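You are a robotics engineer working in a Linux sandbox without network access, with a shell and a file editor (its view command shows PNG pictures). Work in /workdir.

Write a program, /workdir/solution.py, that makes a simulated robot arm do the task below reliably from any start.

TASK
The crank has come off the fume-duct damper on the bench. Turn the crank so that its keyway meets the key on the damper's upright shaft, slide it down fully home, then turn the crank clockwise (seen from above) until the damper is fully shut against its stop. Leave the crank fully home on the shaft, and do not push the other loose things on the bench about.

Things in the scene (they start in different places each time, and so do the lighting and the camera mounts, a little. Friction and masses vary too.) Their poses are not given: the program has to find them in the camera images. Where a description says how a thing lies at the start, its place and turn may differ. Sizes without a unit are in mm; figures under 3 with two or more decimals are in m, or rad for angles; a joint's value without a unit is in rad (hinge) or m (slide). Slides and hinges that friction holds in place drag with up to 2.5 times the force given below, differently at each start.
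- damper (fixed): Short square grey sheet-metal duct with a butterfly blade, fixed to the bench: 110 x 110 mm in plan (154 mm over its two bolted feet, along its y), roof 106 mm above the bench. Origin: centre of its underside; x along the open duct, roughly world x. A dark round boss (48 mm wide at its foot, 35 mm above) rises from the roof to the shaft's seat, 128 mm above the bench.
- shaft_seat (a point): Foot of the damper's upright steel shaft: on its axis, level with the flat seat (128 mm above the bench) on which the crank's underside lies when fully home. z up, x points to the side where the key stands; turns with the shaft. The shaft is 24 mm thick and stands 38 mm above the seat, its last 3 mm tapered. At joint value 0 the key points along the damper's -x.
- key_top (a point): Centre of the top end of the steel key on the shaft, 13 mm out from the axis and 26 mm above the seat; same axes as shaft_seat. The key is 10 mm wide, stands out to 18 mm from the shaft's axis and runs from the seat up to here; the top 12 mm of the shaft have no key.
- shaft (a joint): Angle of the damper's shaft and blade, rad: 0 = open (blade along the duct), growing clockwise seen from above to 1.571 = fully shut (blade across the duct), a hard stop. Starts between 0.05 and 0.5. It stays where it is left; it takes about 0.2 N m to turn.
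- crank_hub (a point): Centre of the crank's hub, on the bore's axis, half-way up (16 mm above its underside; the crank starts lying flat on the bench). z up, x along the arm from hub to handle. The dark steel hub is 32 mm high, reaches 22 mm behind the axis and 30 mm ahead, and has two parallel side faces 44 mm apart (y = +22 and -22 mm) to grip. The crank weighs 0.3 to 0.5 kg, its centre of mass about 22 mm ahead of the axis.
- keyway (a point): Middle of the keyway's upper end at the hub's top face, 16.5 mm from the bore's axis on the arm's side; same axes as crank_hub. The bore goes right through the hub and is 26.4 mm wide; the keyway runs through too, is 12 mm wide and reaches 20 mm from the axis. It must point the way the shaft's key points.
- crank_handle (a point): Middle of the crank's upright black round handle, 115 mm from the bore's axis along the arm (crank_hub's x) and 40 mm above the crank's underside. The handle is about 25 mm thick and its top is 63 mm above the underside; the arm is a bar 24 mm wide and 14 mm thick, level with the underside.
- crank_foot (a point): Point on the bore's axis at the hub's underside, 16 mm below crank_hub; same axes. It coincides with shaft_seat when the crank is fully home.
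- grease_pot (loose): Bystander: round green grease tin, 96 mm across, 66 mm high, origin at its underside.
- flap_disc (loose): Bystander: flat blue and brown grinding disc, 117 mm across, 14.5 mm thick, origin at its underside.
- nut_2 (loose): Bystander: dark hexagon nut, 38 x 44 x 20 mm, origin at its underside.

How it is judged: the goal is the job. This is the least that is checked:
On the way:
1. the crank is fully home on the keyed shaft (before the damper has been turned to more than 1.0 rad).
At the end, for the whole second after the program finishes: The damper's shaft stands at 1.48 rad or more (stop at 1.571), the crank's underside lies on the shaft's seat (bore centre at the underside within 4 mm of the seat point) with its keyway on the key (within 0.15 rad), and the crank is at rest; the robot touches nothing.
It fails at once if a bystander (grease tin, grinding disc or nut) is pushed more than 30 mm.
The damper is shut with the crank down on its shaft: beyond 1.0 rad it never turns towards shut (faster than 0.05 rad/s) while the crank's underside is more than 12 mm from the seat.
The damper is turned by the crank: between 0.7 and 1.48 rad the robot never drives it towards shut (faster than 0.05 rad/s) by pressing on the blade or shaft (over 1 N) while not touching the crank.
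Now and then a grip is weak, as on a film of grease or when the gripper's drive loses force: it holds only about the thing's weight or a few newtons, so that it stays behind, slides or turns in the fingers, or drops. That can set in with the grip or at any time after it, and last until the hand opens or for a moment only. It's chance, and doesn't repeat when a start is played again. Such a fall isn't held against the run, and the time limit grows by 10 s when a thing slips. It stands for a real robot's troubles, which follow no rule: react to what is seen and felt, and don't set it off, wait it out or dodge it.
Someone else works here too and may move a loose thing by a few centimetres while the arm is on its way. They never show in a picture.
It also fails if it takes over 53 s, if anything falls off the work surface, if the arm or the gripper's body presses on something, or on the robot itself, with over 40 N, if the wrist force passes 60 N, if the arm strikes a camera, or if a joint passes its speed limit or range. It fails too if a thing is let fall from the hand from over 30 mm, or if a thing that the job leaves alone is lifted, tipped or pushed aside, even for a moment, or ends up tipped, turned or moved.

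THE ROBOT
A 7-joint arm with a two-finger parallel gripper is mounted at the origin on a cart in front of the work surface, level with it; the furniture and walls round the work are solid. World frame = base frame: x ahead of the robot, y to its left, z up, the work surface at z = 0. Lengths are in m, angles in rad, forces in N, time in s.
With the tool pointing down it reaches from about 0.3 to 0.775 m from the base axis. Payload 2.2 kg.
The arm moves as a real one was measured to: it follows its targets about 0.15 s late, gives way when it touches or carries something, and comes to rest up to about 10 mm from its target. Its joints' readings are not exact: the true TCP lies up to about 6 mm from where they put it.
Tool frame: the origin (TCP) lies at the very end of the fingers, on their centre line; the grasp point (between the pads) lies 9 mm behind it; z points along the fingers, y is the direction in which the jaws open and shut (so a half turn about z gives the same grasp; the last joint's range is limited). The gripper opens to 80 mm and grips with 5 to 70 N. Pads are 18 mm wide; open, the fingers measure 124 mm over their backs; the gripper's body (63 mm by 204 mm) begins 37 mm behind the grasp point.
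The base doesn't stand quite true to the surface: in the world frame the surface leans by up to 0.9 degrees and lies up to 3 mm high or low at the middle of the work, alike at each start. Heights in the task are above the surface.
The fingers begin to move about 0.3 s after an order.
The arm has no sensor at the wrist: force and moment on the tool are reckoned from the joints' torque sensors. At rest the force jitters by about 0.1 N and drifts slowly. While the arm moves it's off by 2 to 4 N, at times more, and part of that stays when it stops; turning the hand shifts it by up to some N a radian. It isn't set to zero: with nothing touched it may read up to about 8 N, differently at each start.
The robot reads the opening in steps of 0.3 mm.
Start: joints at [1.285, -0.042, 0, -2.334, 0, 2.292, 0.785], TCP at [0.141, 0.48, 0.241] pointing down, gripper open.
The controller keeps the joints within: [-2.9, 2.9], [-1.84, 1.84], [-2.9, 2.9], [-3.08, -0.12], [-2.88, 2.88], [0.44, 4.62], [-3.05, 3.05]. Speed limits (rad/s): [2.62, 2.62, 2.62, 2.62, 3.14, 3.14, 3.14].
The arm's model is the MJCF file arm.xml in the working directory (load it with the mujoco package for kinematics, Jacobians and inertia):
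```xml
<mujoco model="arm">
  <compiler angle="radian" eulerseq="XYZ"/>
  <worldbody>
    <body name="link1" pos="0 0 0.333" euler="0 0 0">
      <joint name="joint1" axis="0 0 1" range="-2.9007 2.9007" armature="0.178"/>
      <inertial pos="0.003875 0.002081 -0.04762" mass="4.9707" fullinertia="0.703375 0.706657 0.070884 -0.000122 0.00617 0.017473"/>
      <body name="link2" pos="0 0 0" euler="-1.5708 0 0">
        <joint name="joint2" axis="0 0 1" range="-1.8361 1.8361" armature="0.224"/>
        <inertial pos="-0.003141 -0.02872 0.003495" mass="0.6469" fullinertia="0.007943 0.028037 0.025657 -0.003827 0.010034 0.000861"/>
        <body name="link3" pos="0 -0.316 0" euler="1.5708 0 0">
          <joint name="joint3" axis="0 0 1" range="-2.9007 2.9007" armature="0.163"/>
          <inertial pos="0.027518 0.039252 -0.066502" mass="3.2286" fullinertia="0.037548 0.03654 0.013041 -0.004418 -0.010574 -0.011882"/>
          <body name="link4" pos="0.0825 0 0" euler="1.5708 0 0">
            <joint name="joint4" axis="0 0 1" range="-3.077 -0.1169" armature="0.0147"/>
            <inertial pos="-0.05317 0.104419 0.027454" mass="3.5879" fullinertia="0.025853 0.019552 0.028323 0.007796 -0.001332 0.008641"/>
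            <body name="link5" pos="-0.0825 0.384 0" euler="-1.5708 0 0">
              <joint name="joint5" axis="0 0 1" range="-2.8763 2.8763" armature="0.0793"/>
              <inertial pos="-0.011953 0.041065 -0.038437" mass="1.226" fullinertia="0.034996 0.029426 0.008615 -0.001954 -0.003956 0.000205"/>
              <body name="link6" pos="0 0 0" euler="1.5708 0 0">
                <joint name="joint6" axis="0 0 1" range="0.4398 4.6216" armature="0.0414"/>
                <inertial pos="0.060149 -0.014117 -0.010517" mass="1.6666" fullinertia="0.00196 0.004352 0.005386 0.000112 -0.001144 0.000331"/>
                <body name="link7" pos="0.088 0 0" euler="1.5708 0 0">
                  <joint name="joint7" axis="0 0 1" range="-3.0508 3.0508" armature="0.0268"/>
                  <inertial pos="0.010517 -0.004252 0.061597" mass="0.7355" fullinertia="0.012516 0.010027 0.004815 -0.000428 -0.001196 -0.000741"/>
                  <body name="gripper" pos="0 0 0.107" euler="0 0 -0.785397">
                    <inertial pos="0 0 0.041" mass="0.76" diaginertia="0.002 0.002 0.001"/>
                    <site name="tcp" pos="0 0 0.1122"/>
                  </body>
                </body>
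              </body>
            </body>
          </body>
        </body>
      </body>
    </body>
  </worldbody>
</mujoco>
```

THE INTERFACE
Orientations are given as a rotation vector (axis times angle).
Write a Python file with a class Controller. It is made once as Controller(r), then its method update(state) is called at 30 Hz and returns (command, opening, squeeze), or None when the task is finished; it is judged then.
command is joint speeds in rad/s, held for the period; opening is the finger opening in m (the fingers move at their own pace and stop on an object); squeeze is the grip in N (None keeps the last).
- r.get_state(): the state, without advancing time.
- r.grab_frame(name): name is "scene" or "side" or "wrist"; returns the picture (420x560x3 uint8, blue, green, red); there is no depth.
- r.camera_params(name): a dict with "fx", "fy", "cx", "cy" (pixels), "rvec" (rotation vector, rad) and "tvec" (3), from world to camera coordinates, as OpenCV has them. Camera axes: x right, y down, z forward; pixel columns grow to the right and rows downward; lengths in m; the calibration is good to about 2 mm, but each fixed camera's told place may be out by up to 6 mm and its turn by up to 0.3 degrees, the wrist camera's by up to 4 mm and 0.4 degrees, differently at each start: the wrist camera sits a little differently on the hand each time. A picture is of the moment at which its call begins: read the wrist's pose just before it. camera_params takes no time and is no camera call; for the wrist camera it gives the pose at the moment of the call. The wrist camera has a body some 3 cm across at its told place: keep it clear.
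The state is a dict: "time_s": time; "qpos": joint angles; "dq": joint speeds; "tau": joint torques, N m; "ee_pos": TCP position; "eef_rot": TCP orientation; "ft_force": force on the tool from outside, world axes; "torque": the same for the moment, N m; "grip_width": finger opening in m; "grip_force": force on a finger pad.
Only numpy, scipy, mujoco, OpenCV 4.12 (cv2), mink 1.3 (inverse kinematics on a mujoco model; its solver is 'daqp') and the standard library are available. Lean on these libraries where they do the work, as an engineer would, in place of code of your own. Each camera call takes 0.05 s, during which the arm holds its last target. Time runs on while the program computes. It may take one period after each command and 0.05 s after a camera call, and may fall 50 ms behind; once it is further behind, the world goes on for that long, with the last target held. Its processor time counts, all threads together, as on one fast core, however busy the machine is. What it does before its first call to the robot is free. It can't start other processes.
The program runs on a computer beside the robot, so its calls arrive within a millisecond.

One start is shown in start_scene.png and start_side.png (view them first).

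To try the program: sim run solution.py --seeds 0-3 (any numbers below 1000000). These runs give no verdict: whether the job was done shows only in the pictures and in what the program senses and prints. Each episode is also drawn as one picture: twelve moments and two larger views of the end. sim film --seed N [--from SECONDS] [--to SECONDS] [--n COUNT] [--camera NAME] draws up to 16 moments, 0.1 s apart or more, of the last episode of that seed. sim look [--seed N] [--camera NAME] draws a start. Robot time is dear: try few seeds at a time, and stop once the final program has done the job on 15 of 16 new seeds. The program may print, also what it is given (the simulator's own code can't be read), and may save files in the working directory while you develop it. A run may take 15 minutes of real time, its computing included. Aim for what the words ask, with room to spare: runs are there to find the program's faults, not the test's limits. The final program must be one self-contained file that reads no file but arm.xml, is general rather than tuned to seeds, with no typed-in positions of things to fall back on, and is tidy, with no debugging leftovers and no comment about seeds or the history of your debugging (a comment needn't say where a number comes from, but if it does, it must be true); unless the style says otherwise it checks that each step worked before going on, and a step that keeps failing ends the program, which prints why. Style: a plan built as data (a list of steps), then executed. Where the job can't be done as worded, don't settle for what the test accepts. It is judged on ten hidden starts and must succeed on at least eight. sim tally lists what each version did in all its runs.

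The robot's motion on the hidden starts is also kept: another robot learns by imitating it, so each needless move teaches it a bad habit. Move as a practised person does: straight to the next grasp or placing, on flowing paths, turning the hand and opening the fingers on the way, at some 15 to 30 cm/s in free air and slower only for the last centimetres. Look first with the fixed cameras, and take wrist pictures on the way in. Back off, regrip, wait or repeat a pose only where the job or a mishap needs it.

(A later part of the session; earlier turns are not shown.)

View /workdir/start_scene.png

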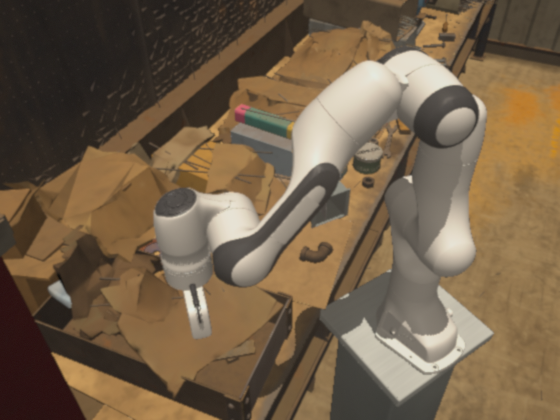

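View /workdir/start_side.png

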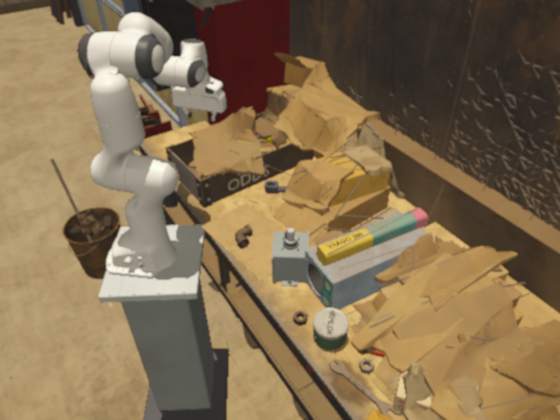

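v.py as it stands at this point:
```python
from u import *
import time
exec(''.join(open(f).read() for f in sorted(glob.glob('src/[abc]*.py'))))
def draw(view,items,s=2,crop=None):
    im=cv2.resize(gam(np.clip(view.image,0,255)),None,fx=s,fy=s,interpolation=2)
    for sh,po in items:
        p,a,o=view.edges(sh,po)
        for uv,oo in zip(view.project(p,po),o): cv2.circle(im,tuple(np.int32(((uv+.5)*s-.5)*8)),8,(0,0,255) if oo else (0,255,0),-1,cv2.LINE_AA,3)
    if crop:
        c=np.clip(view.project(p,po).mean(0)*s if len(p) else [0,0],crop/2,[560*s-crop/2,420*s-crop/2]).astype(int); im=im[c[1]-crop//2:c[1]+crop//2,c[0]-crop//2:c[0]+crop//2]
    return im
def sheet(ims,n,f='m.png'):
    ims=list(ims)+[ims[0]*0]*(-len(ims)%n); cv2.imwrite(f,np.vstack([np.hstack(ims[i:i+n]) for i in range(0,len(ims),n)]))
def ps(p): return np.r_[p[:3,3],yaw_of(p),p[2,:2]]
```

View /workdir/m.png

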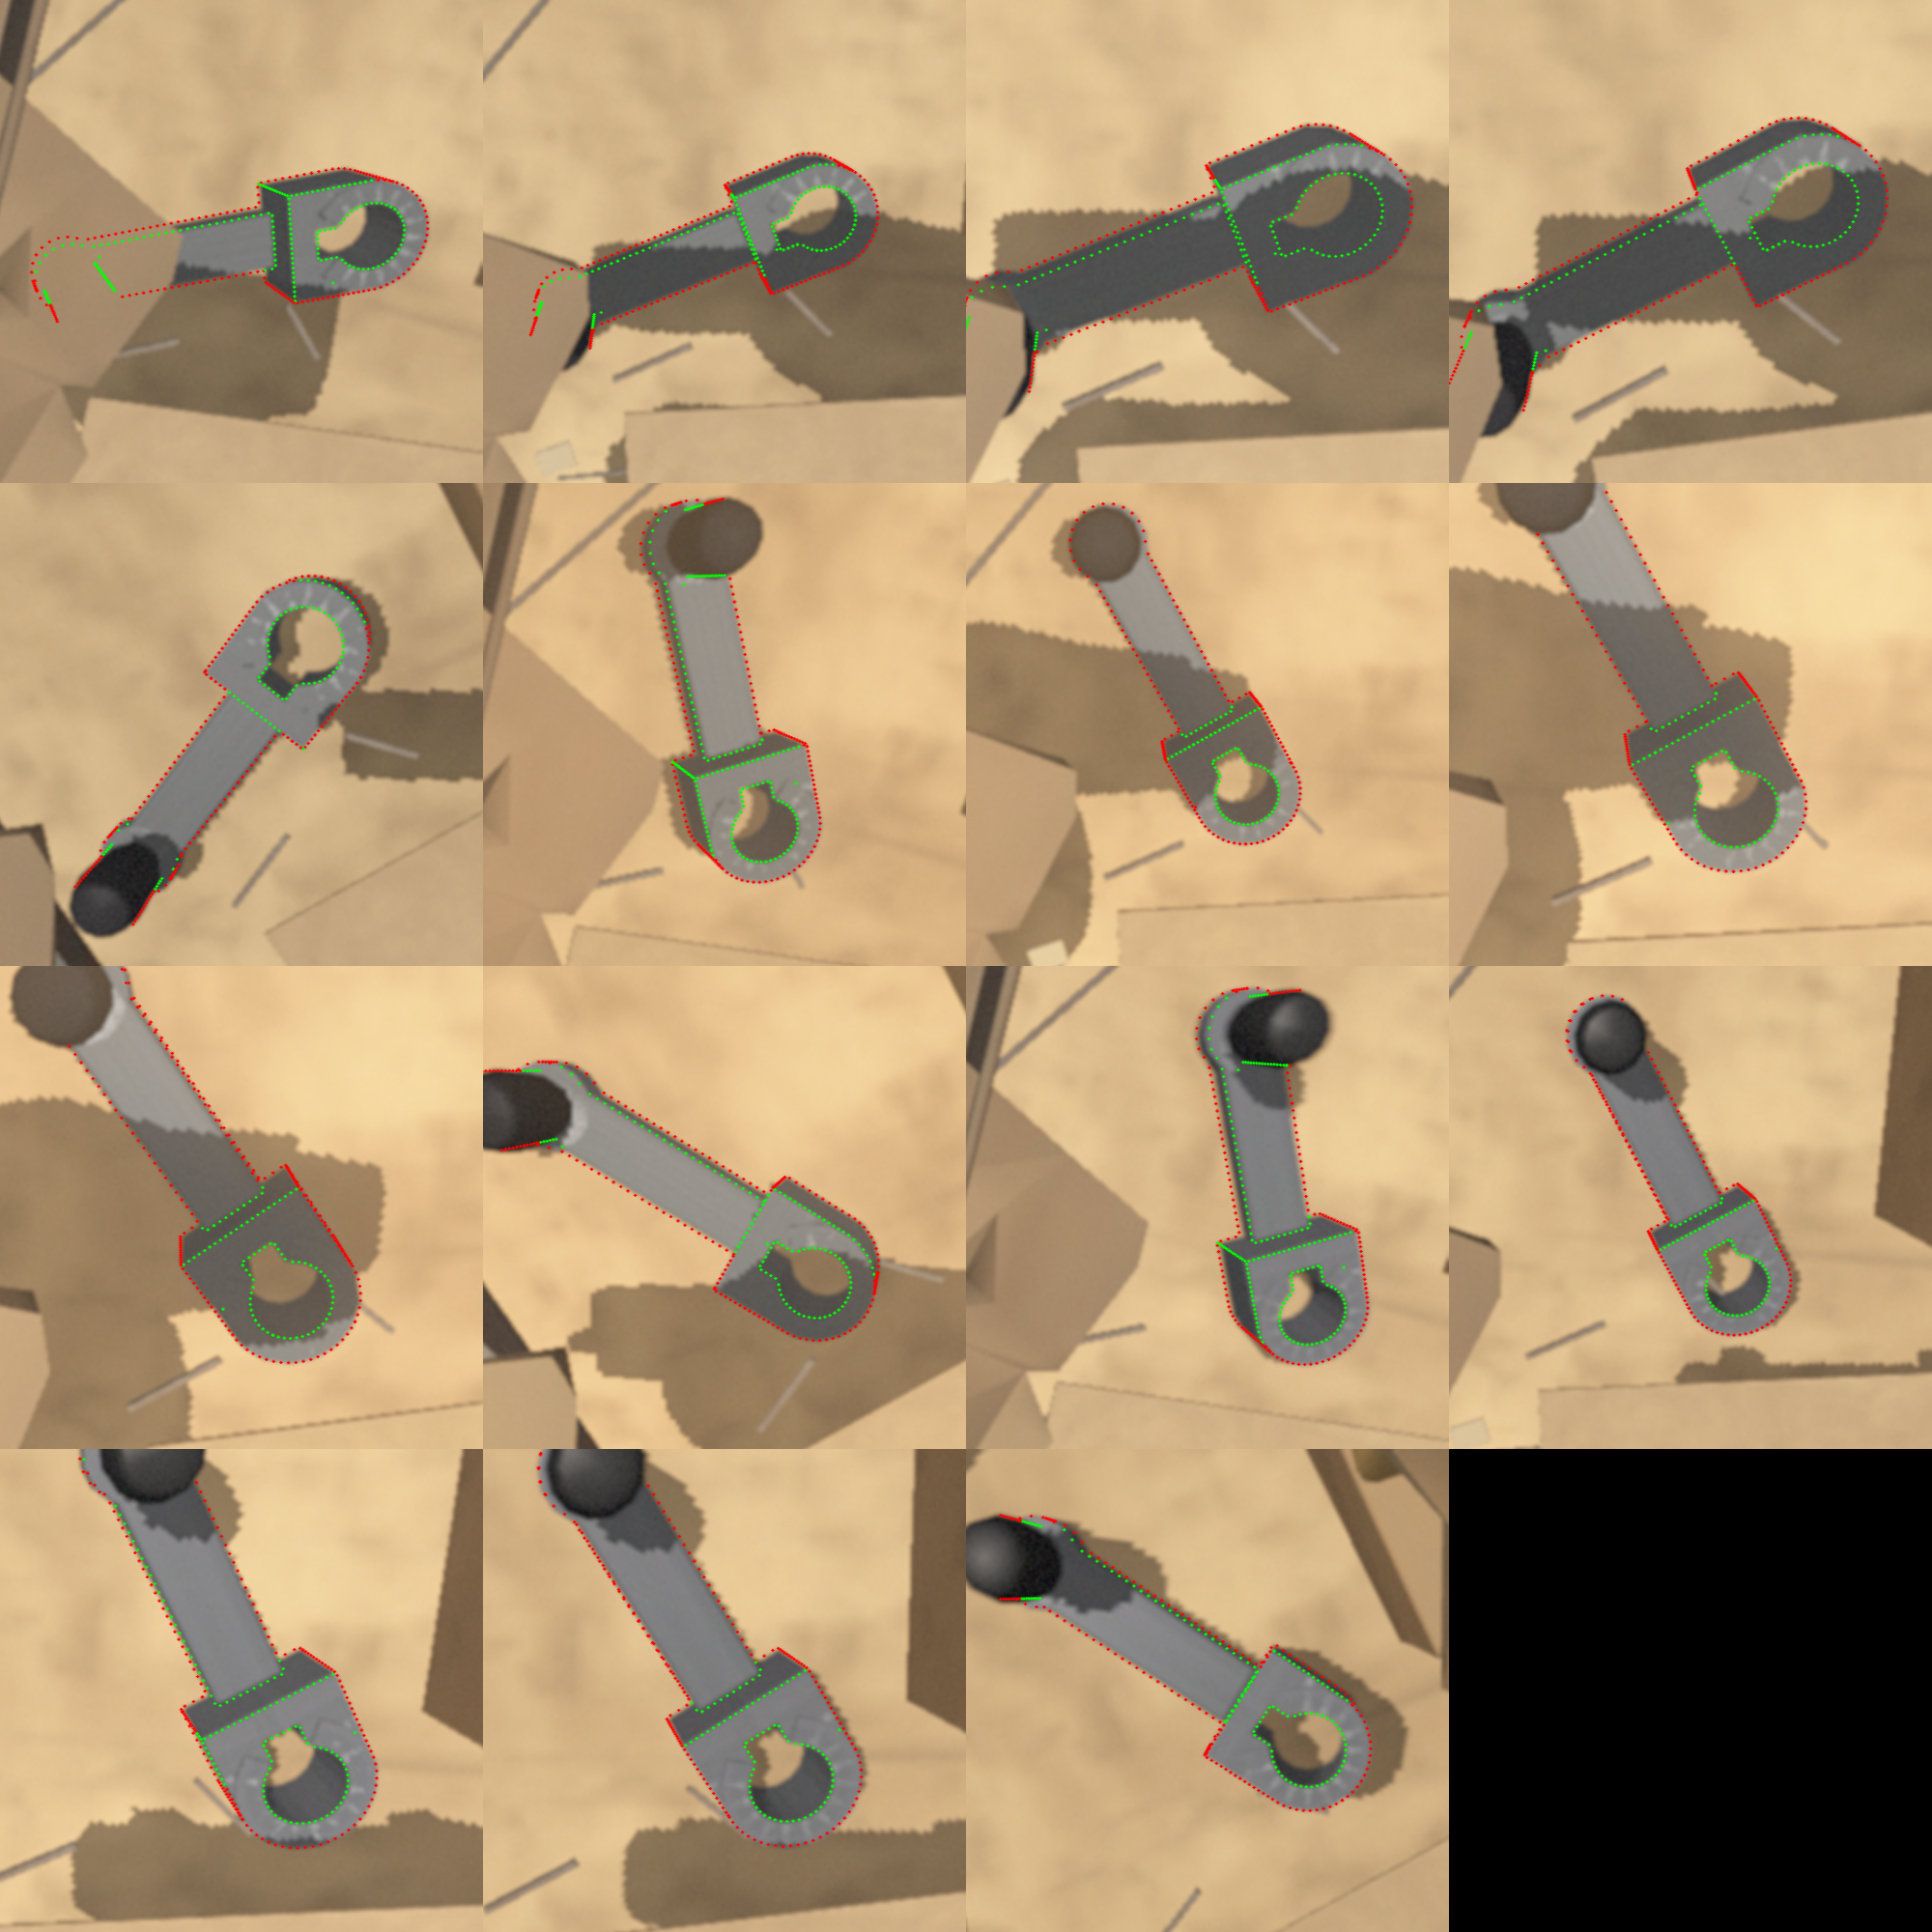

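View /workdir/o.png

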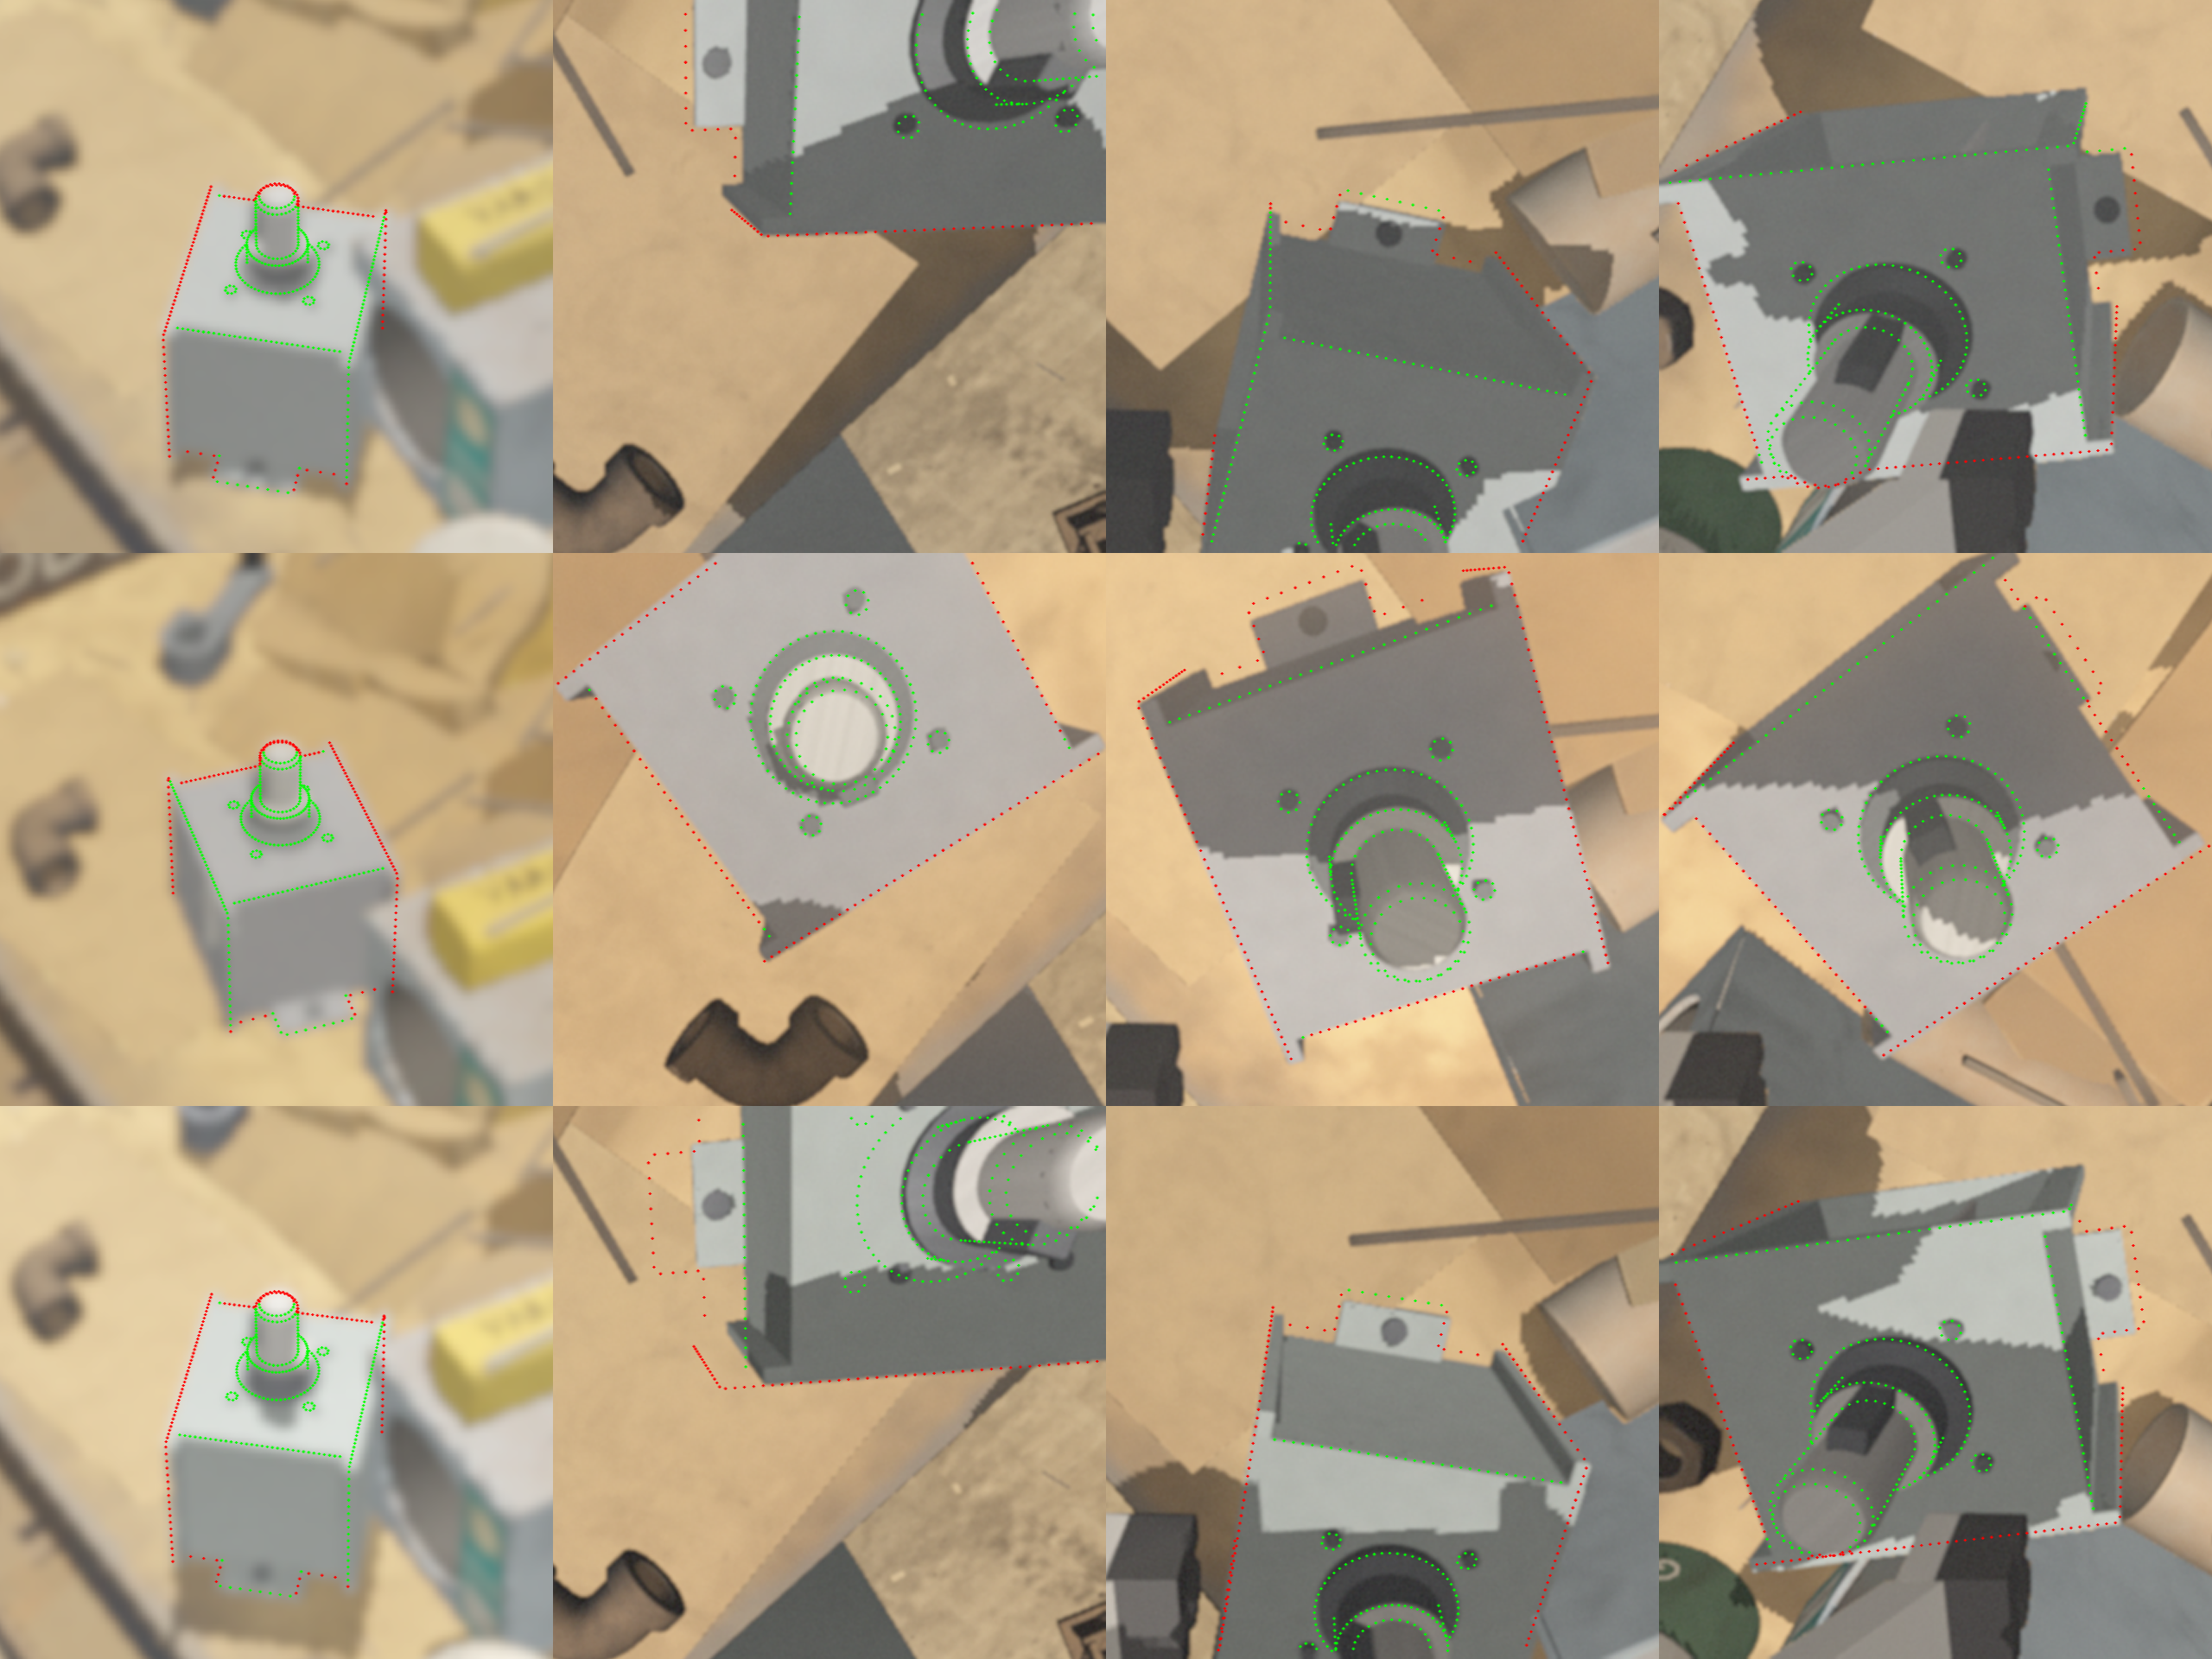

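```bash
cd /workdir; cat > t2.py <<'E'
from v import *
def damper(L=55, W=55, F=63, H=6, B=22.7, Z=106,BZ=3,BR=3.1,FW=24,FL=77,FZ=4,T=10,S=17.5,ZB=0,R0=24):
  return Shape(
    boxes=[(-L, L, -W, W, 0, Z), (-L, -L+5, -F, F, 0, Z), (L-5, L, -F, F, 0, Z), (-FW, FW, -FL, FL, 0, FZ)],
    posts=[(0, 0, R0, Z, Z+H), (0, 0, 17.5, Z+H, 128), (0, 0, 12, 128, 163)],
    edges=[arc(0, 0, Z+H, R0), arc(0, 0, 128, S, step=2), arc(0, 0, 128, 12), arc(0, 0, 166, T),
           arc(0, 0, 163, 12)]
    + [path((L * s, -F, Z), (L * s, F, Z), step=3) for s in (-1, 1)]
    + [path((-L+5, W * s, z), (L-5, W * s, z), step=step) for s in (-1, 1) for z, step in ((Z, 3), (ZB, 8))]
    + [path((L * s, F * t, 0), (L * s, F * t, Z), step=6) for s in (-1, 1) for t in (-1, 1)]
    + [path((-FW, W * s, FZ), (-FW, FL * s, FZ), (FW, FL * s, FZ), (FW, W * s, FZ), step=6) for s in (-1, 1)]
    + [arc(B * s, B * t, Z+BZ, BR) for s in (-1, 1) for t in (-1, 1)])
init={0:(.441,-.127,-.275),1:(.436,-.025,.285),2:(.433,-.123,-.23)}
V=[(View(P1[k][1][i][3],P1[k][1][i][2]),frame((*init[k][:2],0),init[k][2])) for k in range(3) for i in (15,17,18,19,20,21)]
def ev(pa,poses,sp=(.004,.004,.004,.01,.01,.03)):
    D=damper(**pa);tot=0;out=[]
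    for (v,_),p in zip(V,poses):
        f=fit_shape(v,D,p,sp);out.append(f)
        pts,a,o=v.edges(D,f.pose);c,_=v.profiles(pts,a,f.pose,8);s,off=edge_peaks(c,o);tot+=(s*np.exp(-.5*(off/.9)**2)).max(1).mean()
    return tot/len(V),out
pa=dict(L=55,W=57,F=65,H=6,B=23.5,BZ=3,BR=3.1,FW=24,FL=77,FZ=4,T=10,S=17.5,R0=24)
poses=[p for _,p in V]
best=None
for L,W in [(53,55),(55,55),(55,57),(54,55),(53,53),(52,54),(55,56)]:
    s,o=ev({**pa,'L':L,'W':W,'F':W+8,'B':22.7*W/55},poses);print(L,W,s,np.mean([f.pose[2,3] for f in o]))
    if best is None or s>best[0]: best=(s,o,{**pa,'L':L,'W':W,'F':W+8,'B':22.7*W/55})
s0,o,pa=best
for st in (2,1,1,.5,.5,.25):
    for k in pa:
        for d in (-st,st):
            q={**pa,k:pa[k]+d}
            if q[k]<=0: continue
            s,oo=ev(q,[f.pose for f in o],(.002,.002,.003,.008,.008,.02))
            if s>s0: s0,o,pa=s,oo,q;break
    print(s0,pa,flush=True)
for f in o:print(ps(f.pose),f.support)
sheet([draw(v,[(damper(**pa),f.pose)],2,700) for (v,_),f in zip(V,o)][1::2],3)
E
OMP_NUM_THREADS=1 python t2.py
```

View /workdir/m.png

```text
53 55 0.4528719438243112 0.003900905052374547
55 55 0.6464830165019696 0.0011836396554120248
55 57 0.48892781990216005 -0.0011871528076830098
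54 55 0.5601401747521781 0.0027941272457089428
53 53 0.5397319614643458 0.007989348329872137
52 54 0.4395202752653257 0.0065170051262328724
55 56 0.5831254847211936 -0.00033476899806217695
0.6804115797949457 {'L': 55, 'W': 55, 'F': 63, 'H': 4, 'B': 22.7, 'BZ': 1, 'BR': 3.1, 'FW': 26, 'FL': 77, 'FZ': 2, 'T': 10, 'S': 17.5, 'R0': 24}
0.7184330918267878 {'L': 55, 'W': 55, 'F': 64, 'H': 5, 'B': 23.7, 'BZ': 2, 'BR': 3.1, 'FW': 25, 'FL': 77, 'FZ': 3, 'T': 9, 'S': 17.5, 'R0': 24}
0.7188096681446695 {'L': 55, 'W': 55, 'F': 64, 'H': 5, 'B': 23.7, 'BZ': 2, 'BR': 3.1, 'FW': 25, 'FL': 77, 'FZ': 3, 'T': 10, 'S': 17.5, 'R0': 24}
0.7426452823024051 {'L': 55, 'W': 55, 'F': 63.5, 'H': 5.5, 'B': 23.2, 'BZ': 1.5, 'BR': 3.1, 'FW': 25, 'FL': 76.5, 'FZ': 3.5, 'T': 9.5, 'S': 17.5, 'R0': 24}
0.7428556510533338 {'L': 55, 'W': 55, 'F': 63.5, 'H': 5.5, 'B': 23.2, 'BZ': 1.5, 'BR': 3.1, 'FW': 25, 'FL': 76.0, 'FZ': 3.5, 'T': 9.5, 'S': 17.5, 'R0': 24}
0.7487341274115681 {'L': 55, 'W': 55, 'F': 63.25, 'H': 5.5, 'B': 23.45, 'BZ': 1.25, 'BR': 3.35, 'FW': 25, 'FL': 76.25, 'FZ': 3.75, 'T': 9.5, 'S': 17.75, 'R0': 24}
[ 0.4405 -0.1304  0.0034 -0.2718  0.008  -0.0298] 0.8248587570621468
[ 0.4403 -0.1297  0.0028 -0.2699  0.0024 -0.0243] 0.935
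[ 0.4402 -0.1316  0.0027 -0.2688  0.003  -0.0298] 0.9375
[ 0.4429 -0.1348  0.0028 -0.269   0.004  -0.0346] 0.8255813953488372
[ 0.4456 -0.1332  0.0044 -0.2684  0.0088 -0.0381] 0.717948717948718
[ 0.4457 -0.1329  0.0044 -0.2675  0.0085 -0.0375] 0.8171021377672208
[ 0.4367 -0.0248 -0.0004  0.2887 -0.0098 -0.0268] 0.9622641509433962
[ 0.4367 -0.0248 -0.0006  0.2925 -0.009  -0.0268] 0.8781094527363185
[ 0.4352 -0.0258 -0.0006  0.2917 -0.0096 -0.0272] 0.9384236453201971
[ 0.4342 -0.0316 -0.0004  0.2893 -0.0125 -0.0308] 0.9030732860520094
[ 0.4386 -0.0339 -0.0003  0.29   -0.0093 -0.0326] 0.8553615960099751
[ 0.4391 -0.0338 -0.0003  0.2902 -0.009  -0.0324] 0.85785536159601
[ 0.4296 -0.127   0.0025 -0.2306  0.0075 -0.0355] 0.8471074380165289
[ 0.4294 -0.1263  0.0022 -0.2278  0.002  -0.0338] 0.9473684210526315
[ 0.4302 -0.1284  0.0027 -0.2214  0.0056 -0.0396] 0.872
[ 0.4353 -0.1319  0.0011 -0.2127  0.0163 -0.0333] 0.9207547169811321
[ 0.4371 -0.1286  0.0019 -0.225   0.008  -0.0288] 0.8658823529411764
[ 0.437  -0.1281  0.0019 -0.2273  0.0079 -0.0282] 0.9119047619047619
```

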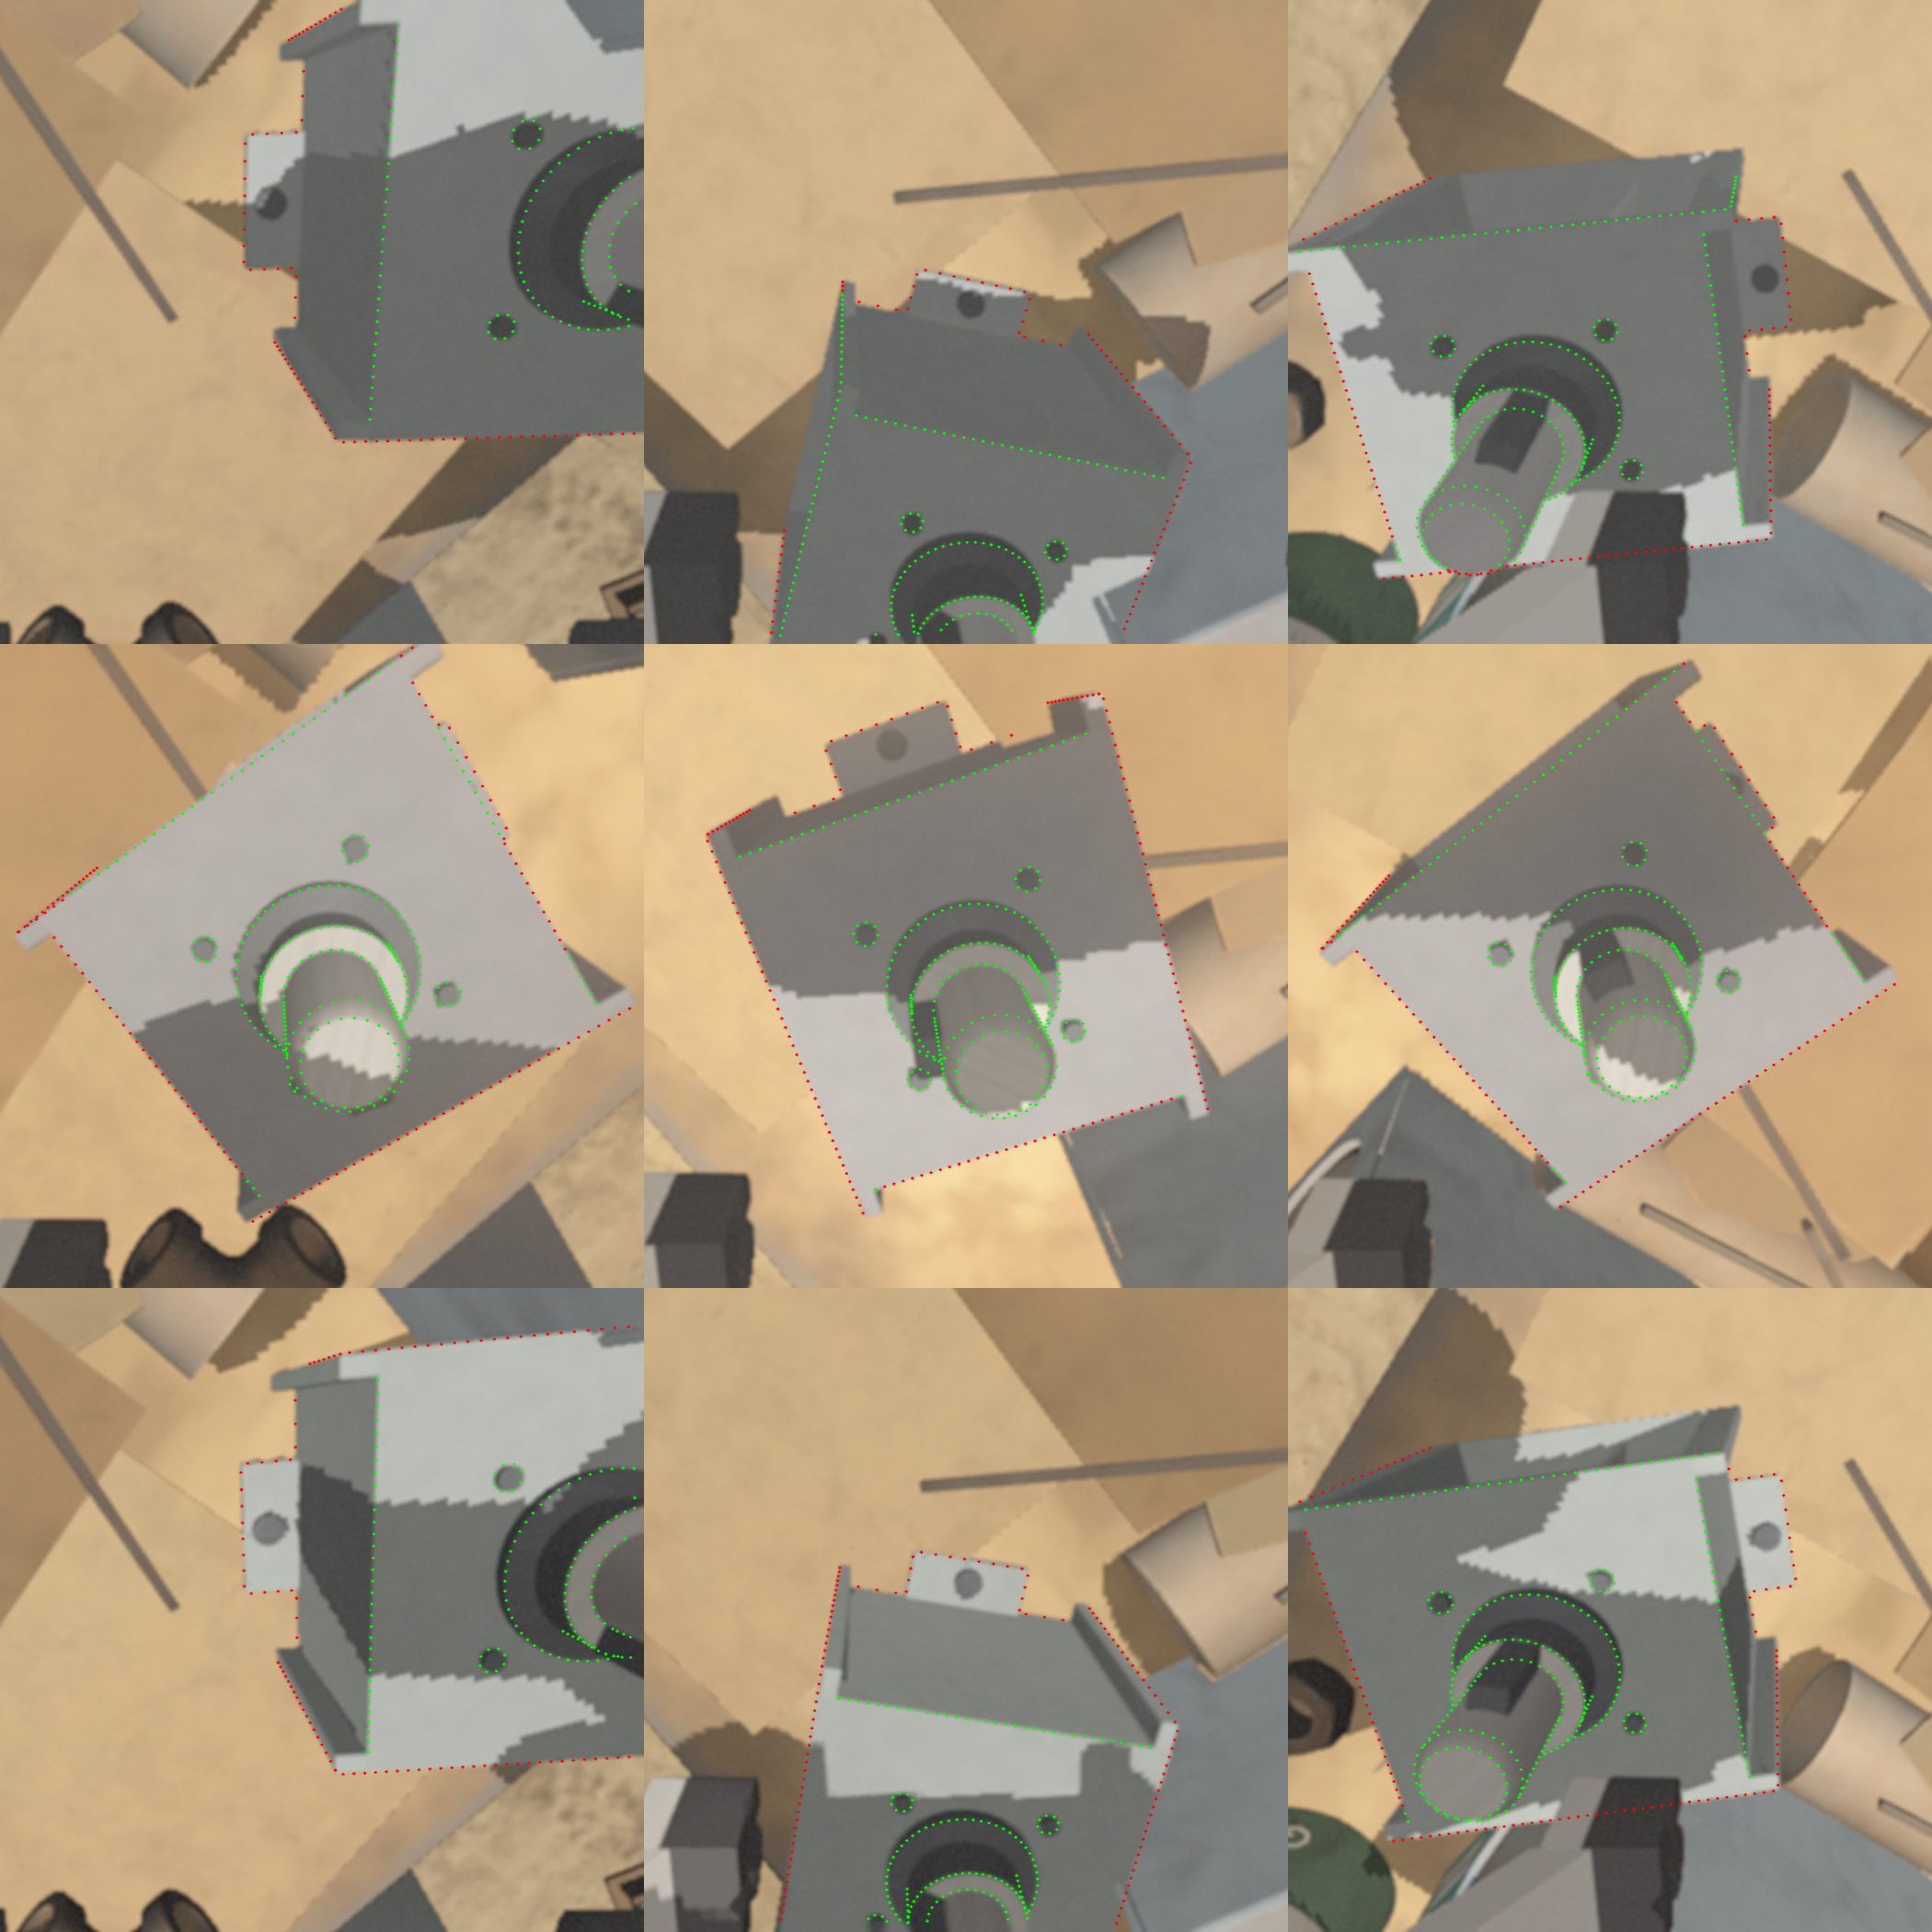

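```bash
cd /workdir; python - <<'E'
s=open('src/b_shapes.py').read()
s=s[:s.index('def damper')]+'''# Origin at shaft_seat, axes as the damper's.
DAMPER = Shape(
    boxes=[(-55, 55, -55, 55, -128, -22), (-55, -50, -63.3, 63.3, -128, -22), (50, 55, -63.3, 63.3, -128, -22),
           (-25, 25, -77, 77, -128, -124)],
    posts=[(0, 0, 24, -22, -16.5), (0, 0, 17.5, -16.5, 0), (0, 0, 12, 0, 35)],
    edges=[arc(0, 0, -16.5, 24), arc(0, 0, 0, 17.6, step=2), arc(0, 0, 0, 12),
           arc(0, 0, 35, 12), arc(0, 0, 38, 9.6)]
    + [path((55 * s, -63, -22), (55 * s, 63, -22), step=3) for s in (-1, 1)]
    + [path((-50, 55 * s, z), (50, 55 * s, z), step=step) for s in (-1, 1) for z, step in ((-22, 3), (-128, 8))]
    + [path((-25, 55 * s, -124), (-25, 76.5 * s, -124), (25, 76.5 * s, -124), (25, 55 * s, -124), step=6)
       for s in (-1, 1)]
    + [path((55 * s, 63.3 * t, -128), (55 * s, 63.3 * t, -22), step=6) for s, t in product((-1, 1), repeat=2)]
    + [arc(23.4 * s, 23.4 * t, -20.7, 3.3) for s, t in product((-1, 1), repeat=2)])

'''
open('src/b_shapes.py','w').write(s)
E
cat > t3.py <<'E'
from v import *
init={0:(.441,-.127,-.275),1:(.436,-.025,.285),2:(.433,-.123,-.23)}
o=[]
for k in range(3):
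  A=[];b=[]
  for i in (15,16,17,18,19,20,21):
    n,st,p,im=P1[k][1][i]
    if n!='wrist':continue
    v=View(im,p);f=fit_shape(v,DAMPER,frame((*init[k][:2],.128),init[k][2]),(.005,.005,.004,.03,.03,.03));Rt=R.from_rotvec(st['eef_rot']).as_matrix()
    print(k,i,ps(f.pose),f.support,f.pose[:2,2]); A.append(np.c_[np.eye(2),-Rt[:2,:2]]);b.append(f.pose[:2,3])
  x=np.linalg.lstsq(np.vstack(A),np.concatenate(b))[0];print('true seat, cam shift in tool',x,np.vstack(A)@x-np.concatenate(b))
  for i in (8,10):
    v=View(P1[k][1][i][3],P1[k][1][i][2]);p,m=search_shape(v,CRANK,(.3,.55,.15,.42),np.arange(0,6.28,.2));f=fit_shape(v,CRANK,p,[.004,.004,.004,.05,.05,.08]);print('crank',ps(f.pose),f.pose[:2,2])
  for i in (2,8):
    im=P1[k][1][i][3]
    t=cv2.resize(gam(np.hstack([im[310:,80:240],im[310:,480:]])),None,fx=4,fy=4,interpolation=2); t[::40,::5]=255;t[::5,::40]=255;o.append(t)
sheet(o,2)
log,fr=pickle.load(open(glob.glob('d/p2*')[0],'rb'))
for i in (4,5):
  v=View(fr[i][3],fr[i][2]);f=fit_shape(v,CRANK,frame((.387,.256,-.003),1.14),[.004,.004,.004,.02,.02,.05]);print(fr[i][1]['ee_pos'],ps(f.pose),f.support)
E
python t3.py
```

View /workdir/m.png

```text
0 15 [ 0.4405 -0.1266  0.1308 -0.2725  0.0067 -0.0292] 0.8238636363636364 [0.0014 0.03  ]
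0 17 [ 0.4408 -0.1267  0.1305 -0.2704  0.0026 -0.0247] 0.9195979899497487 [0.0041 0.0245]
0 18 [ 0.4407 -0.128   0.1303 -0.2696  0.0032 -0.0256] 0.9244444444444444 [0.0037 0.0255]
0 19 [ 0.4436 -0.1306  0.1303 -0.2704  0.0023 -0.0281] 0.7923076923076923 [0.0053 0.0277]
0 20 [ 0.4458 -0.1282  0.1321 -0.2685  0.0087 -0.0384] 0.7126168224299065 [0.0018 0.0393]
0 21 [ 0.4459 -0.128   0.1322 -0.2675  0.0083 -0.0376] 0.819047619047619 [0.002  0.0385]
true seat, cam shift in tool [ 0.4434 -0.1274  0.0028 -0.0003] [ 0.0002 -0.0001 -0.0002 -0.0001 -0.0001 -0.     -0.0001  0.0004  0.0001 -0.0001  0.0001 -0.0001]
crank [ 0.4289  0.251  -0.0031  2.5983 -0.0239  0.0237] [-0.0081  0.0326]
crank [ 0.4261  0.2505 -0.0025  2.5927 -0.0148  0.022 ] [-0.0012  0.0265]
1 15 [ 0.4369 -0.0212  0.1276  0.2887 -0.0097 -0.0263] 0.9619047619047619 [0.0018 0.0279]
1 17 [ 0.4369 -0.0212  0.1274  0.2926 -0.0094 -0.0257] 0.8775 [0.0016 0.0273]
1 18 [ 0.4354 -0.0221  0.1274  0.2915 -0.0098 -0.0268] 0.9384236453201971 [0.0017 0.0285]
1 19 [ 0.4346 -0.0273  0.1275  0.2892 -0.0125 -0.0314] 0.9052132701421801 [0.003  0.0337]
1 20 [ 0.4385 -0.0295  0.1276  0.29   -0.0088 -0.0334] 0.86 [-0.0011  0.0345]
1 21 [ 0.4389 -0.0295  0.1276  0.2902 -0.0081 -0.0333] 0.8625 [-0.0017  0.0342]
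true seat, cam shift in tool [ 0.4381 -0.0253  0.0023  0.0035] [ 0.     -0.0001  0.0001 -0.     -0.      0.     -0.0002 -0.0001  0.      0.      0.0001  0.0001]
crank [ 0.3861  0.2558 -0.0027  1.1441 -0.0212 -0.0169] [-0.0066  0.0263]
crank [ 0.3845  0.2555 -0.0043  1.1405 -0.0168 -0.0066] [0.001 0.018]
2 15 [ 0.4297 -0.1225  0.1302 -0.2312  0.0063 -0.0352] 0.8506224066390041 [0.002  0.0357]
2 17 [ 0.4301 -0.1221  0.13   -0.2281  0.002  -0.0346] 0.947136563876652 [0.0059 0.0341]
2 18 [ 0.4306 -0.1234  0.1304 -0.2216  0.0053 -0.0382] 0.8645418326693227 [0.0032 0.0385]
2 19 [ 0.4341 -0.1273  0.1289 -0.2145  0.0144 -0.0314] 0.9169811320754717 [-0.0073  0.0338]
2 20 [ 0.437  -0.1247  0.1298 -0.2249  0.0076 -0.029 ] 0.863849765258216 [-0.0009  0.0299]
2 21 [ 0.4368 -0.1244  0.1298 -0.2272  0.0076 -0.0284] 0.9212410501193318 [-0.001   0.0293]
true seat, cam shift in tool [ 0.4337 -0.1232  0.0036 -0.0002] [ 0.0005  0.0002  0.0001 -0.0002 -0.0005 -0.0005 -0.0005  0.0004  0.0001  0.      0.0004  0.    ]
crank [ 0.4169  0.2178 -0.0012  1.1383 -0.028  -0.0484] [-0.0322  0.0457]
crank [ 0.4135  0.2159 -0.004   1.1241 -0.017  -0.0176] [-0.0085  0.0229]
[0.358  0.1585 0.0383] [ 0.3791  0.2604 -0.0039  1.1628 -0.0146 -0.0015] 1.0
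[0.3556 0.1571 0.001 ] [ 0.3867  0.2546 -0.003   1.14    0.0012  0.0003] 0.2826086956521739
```

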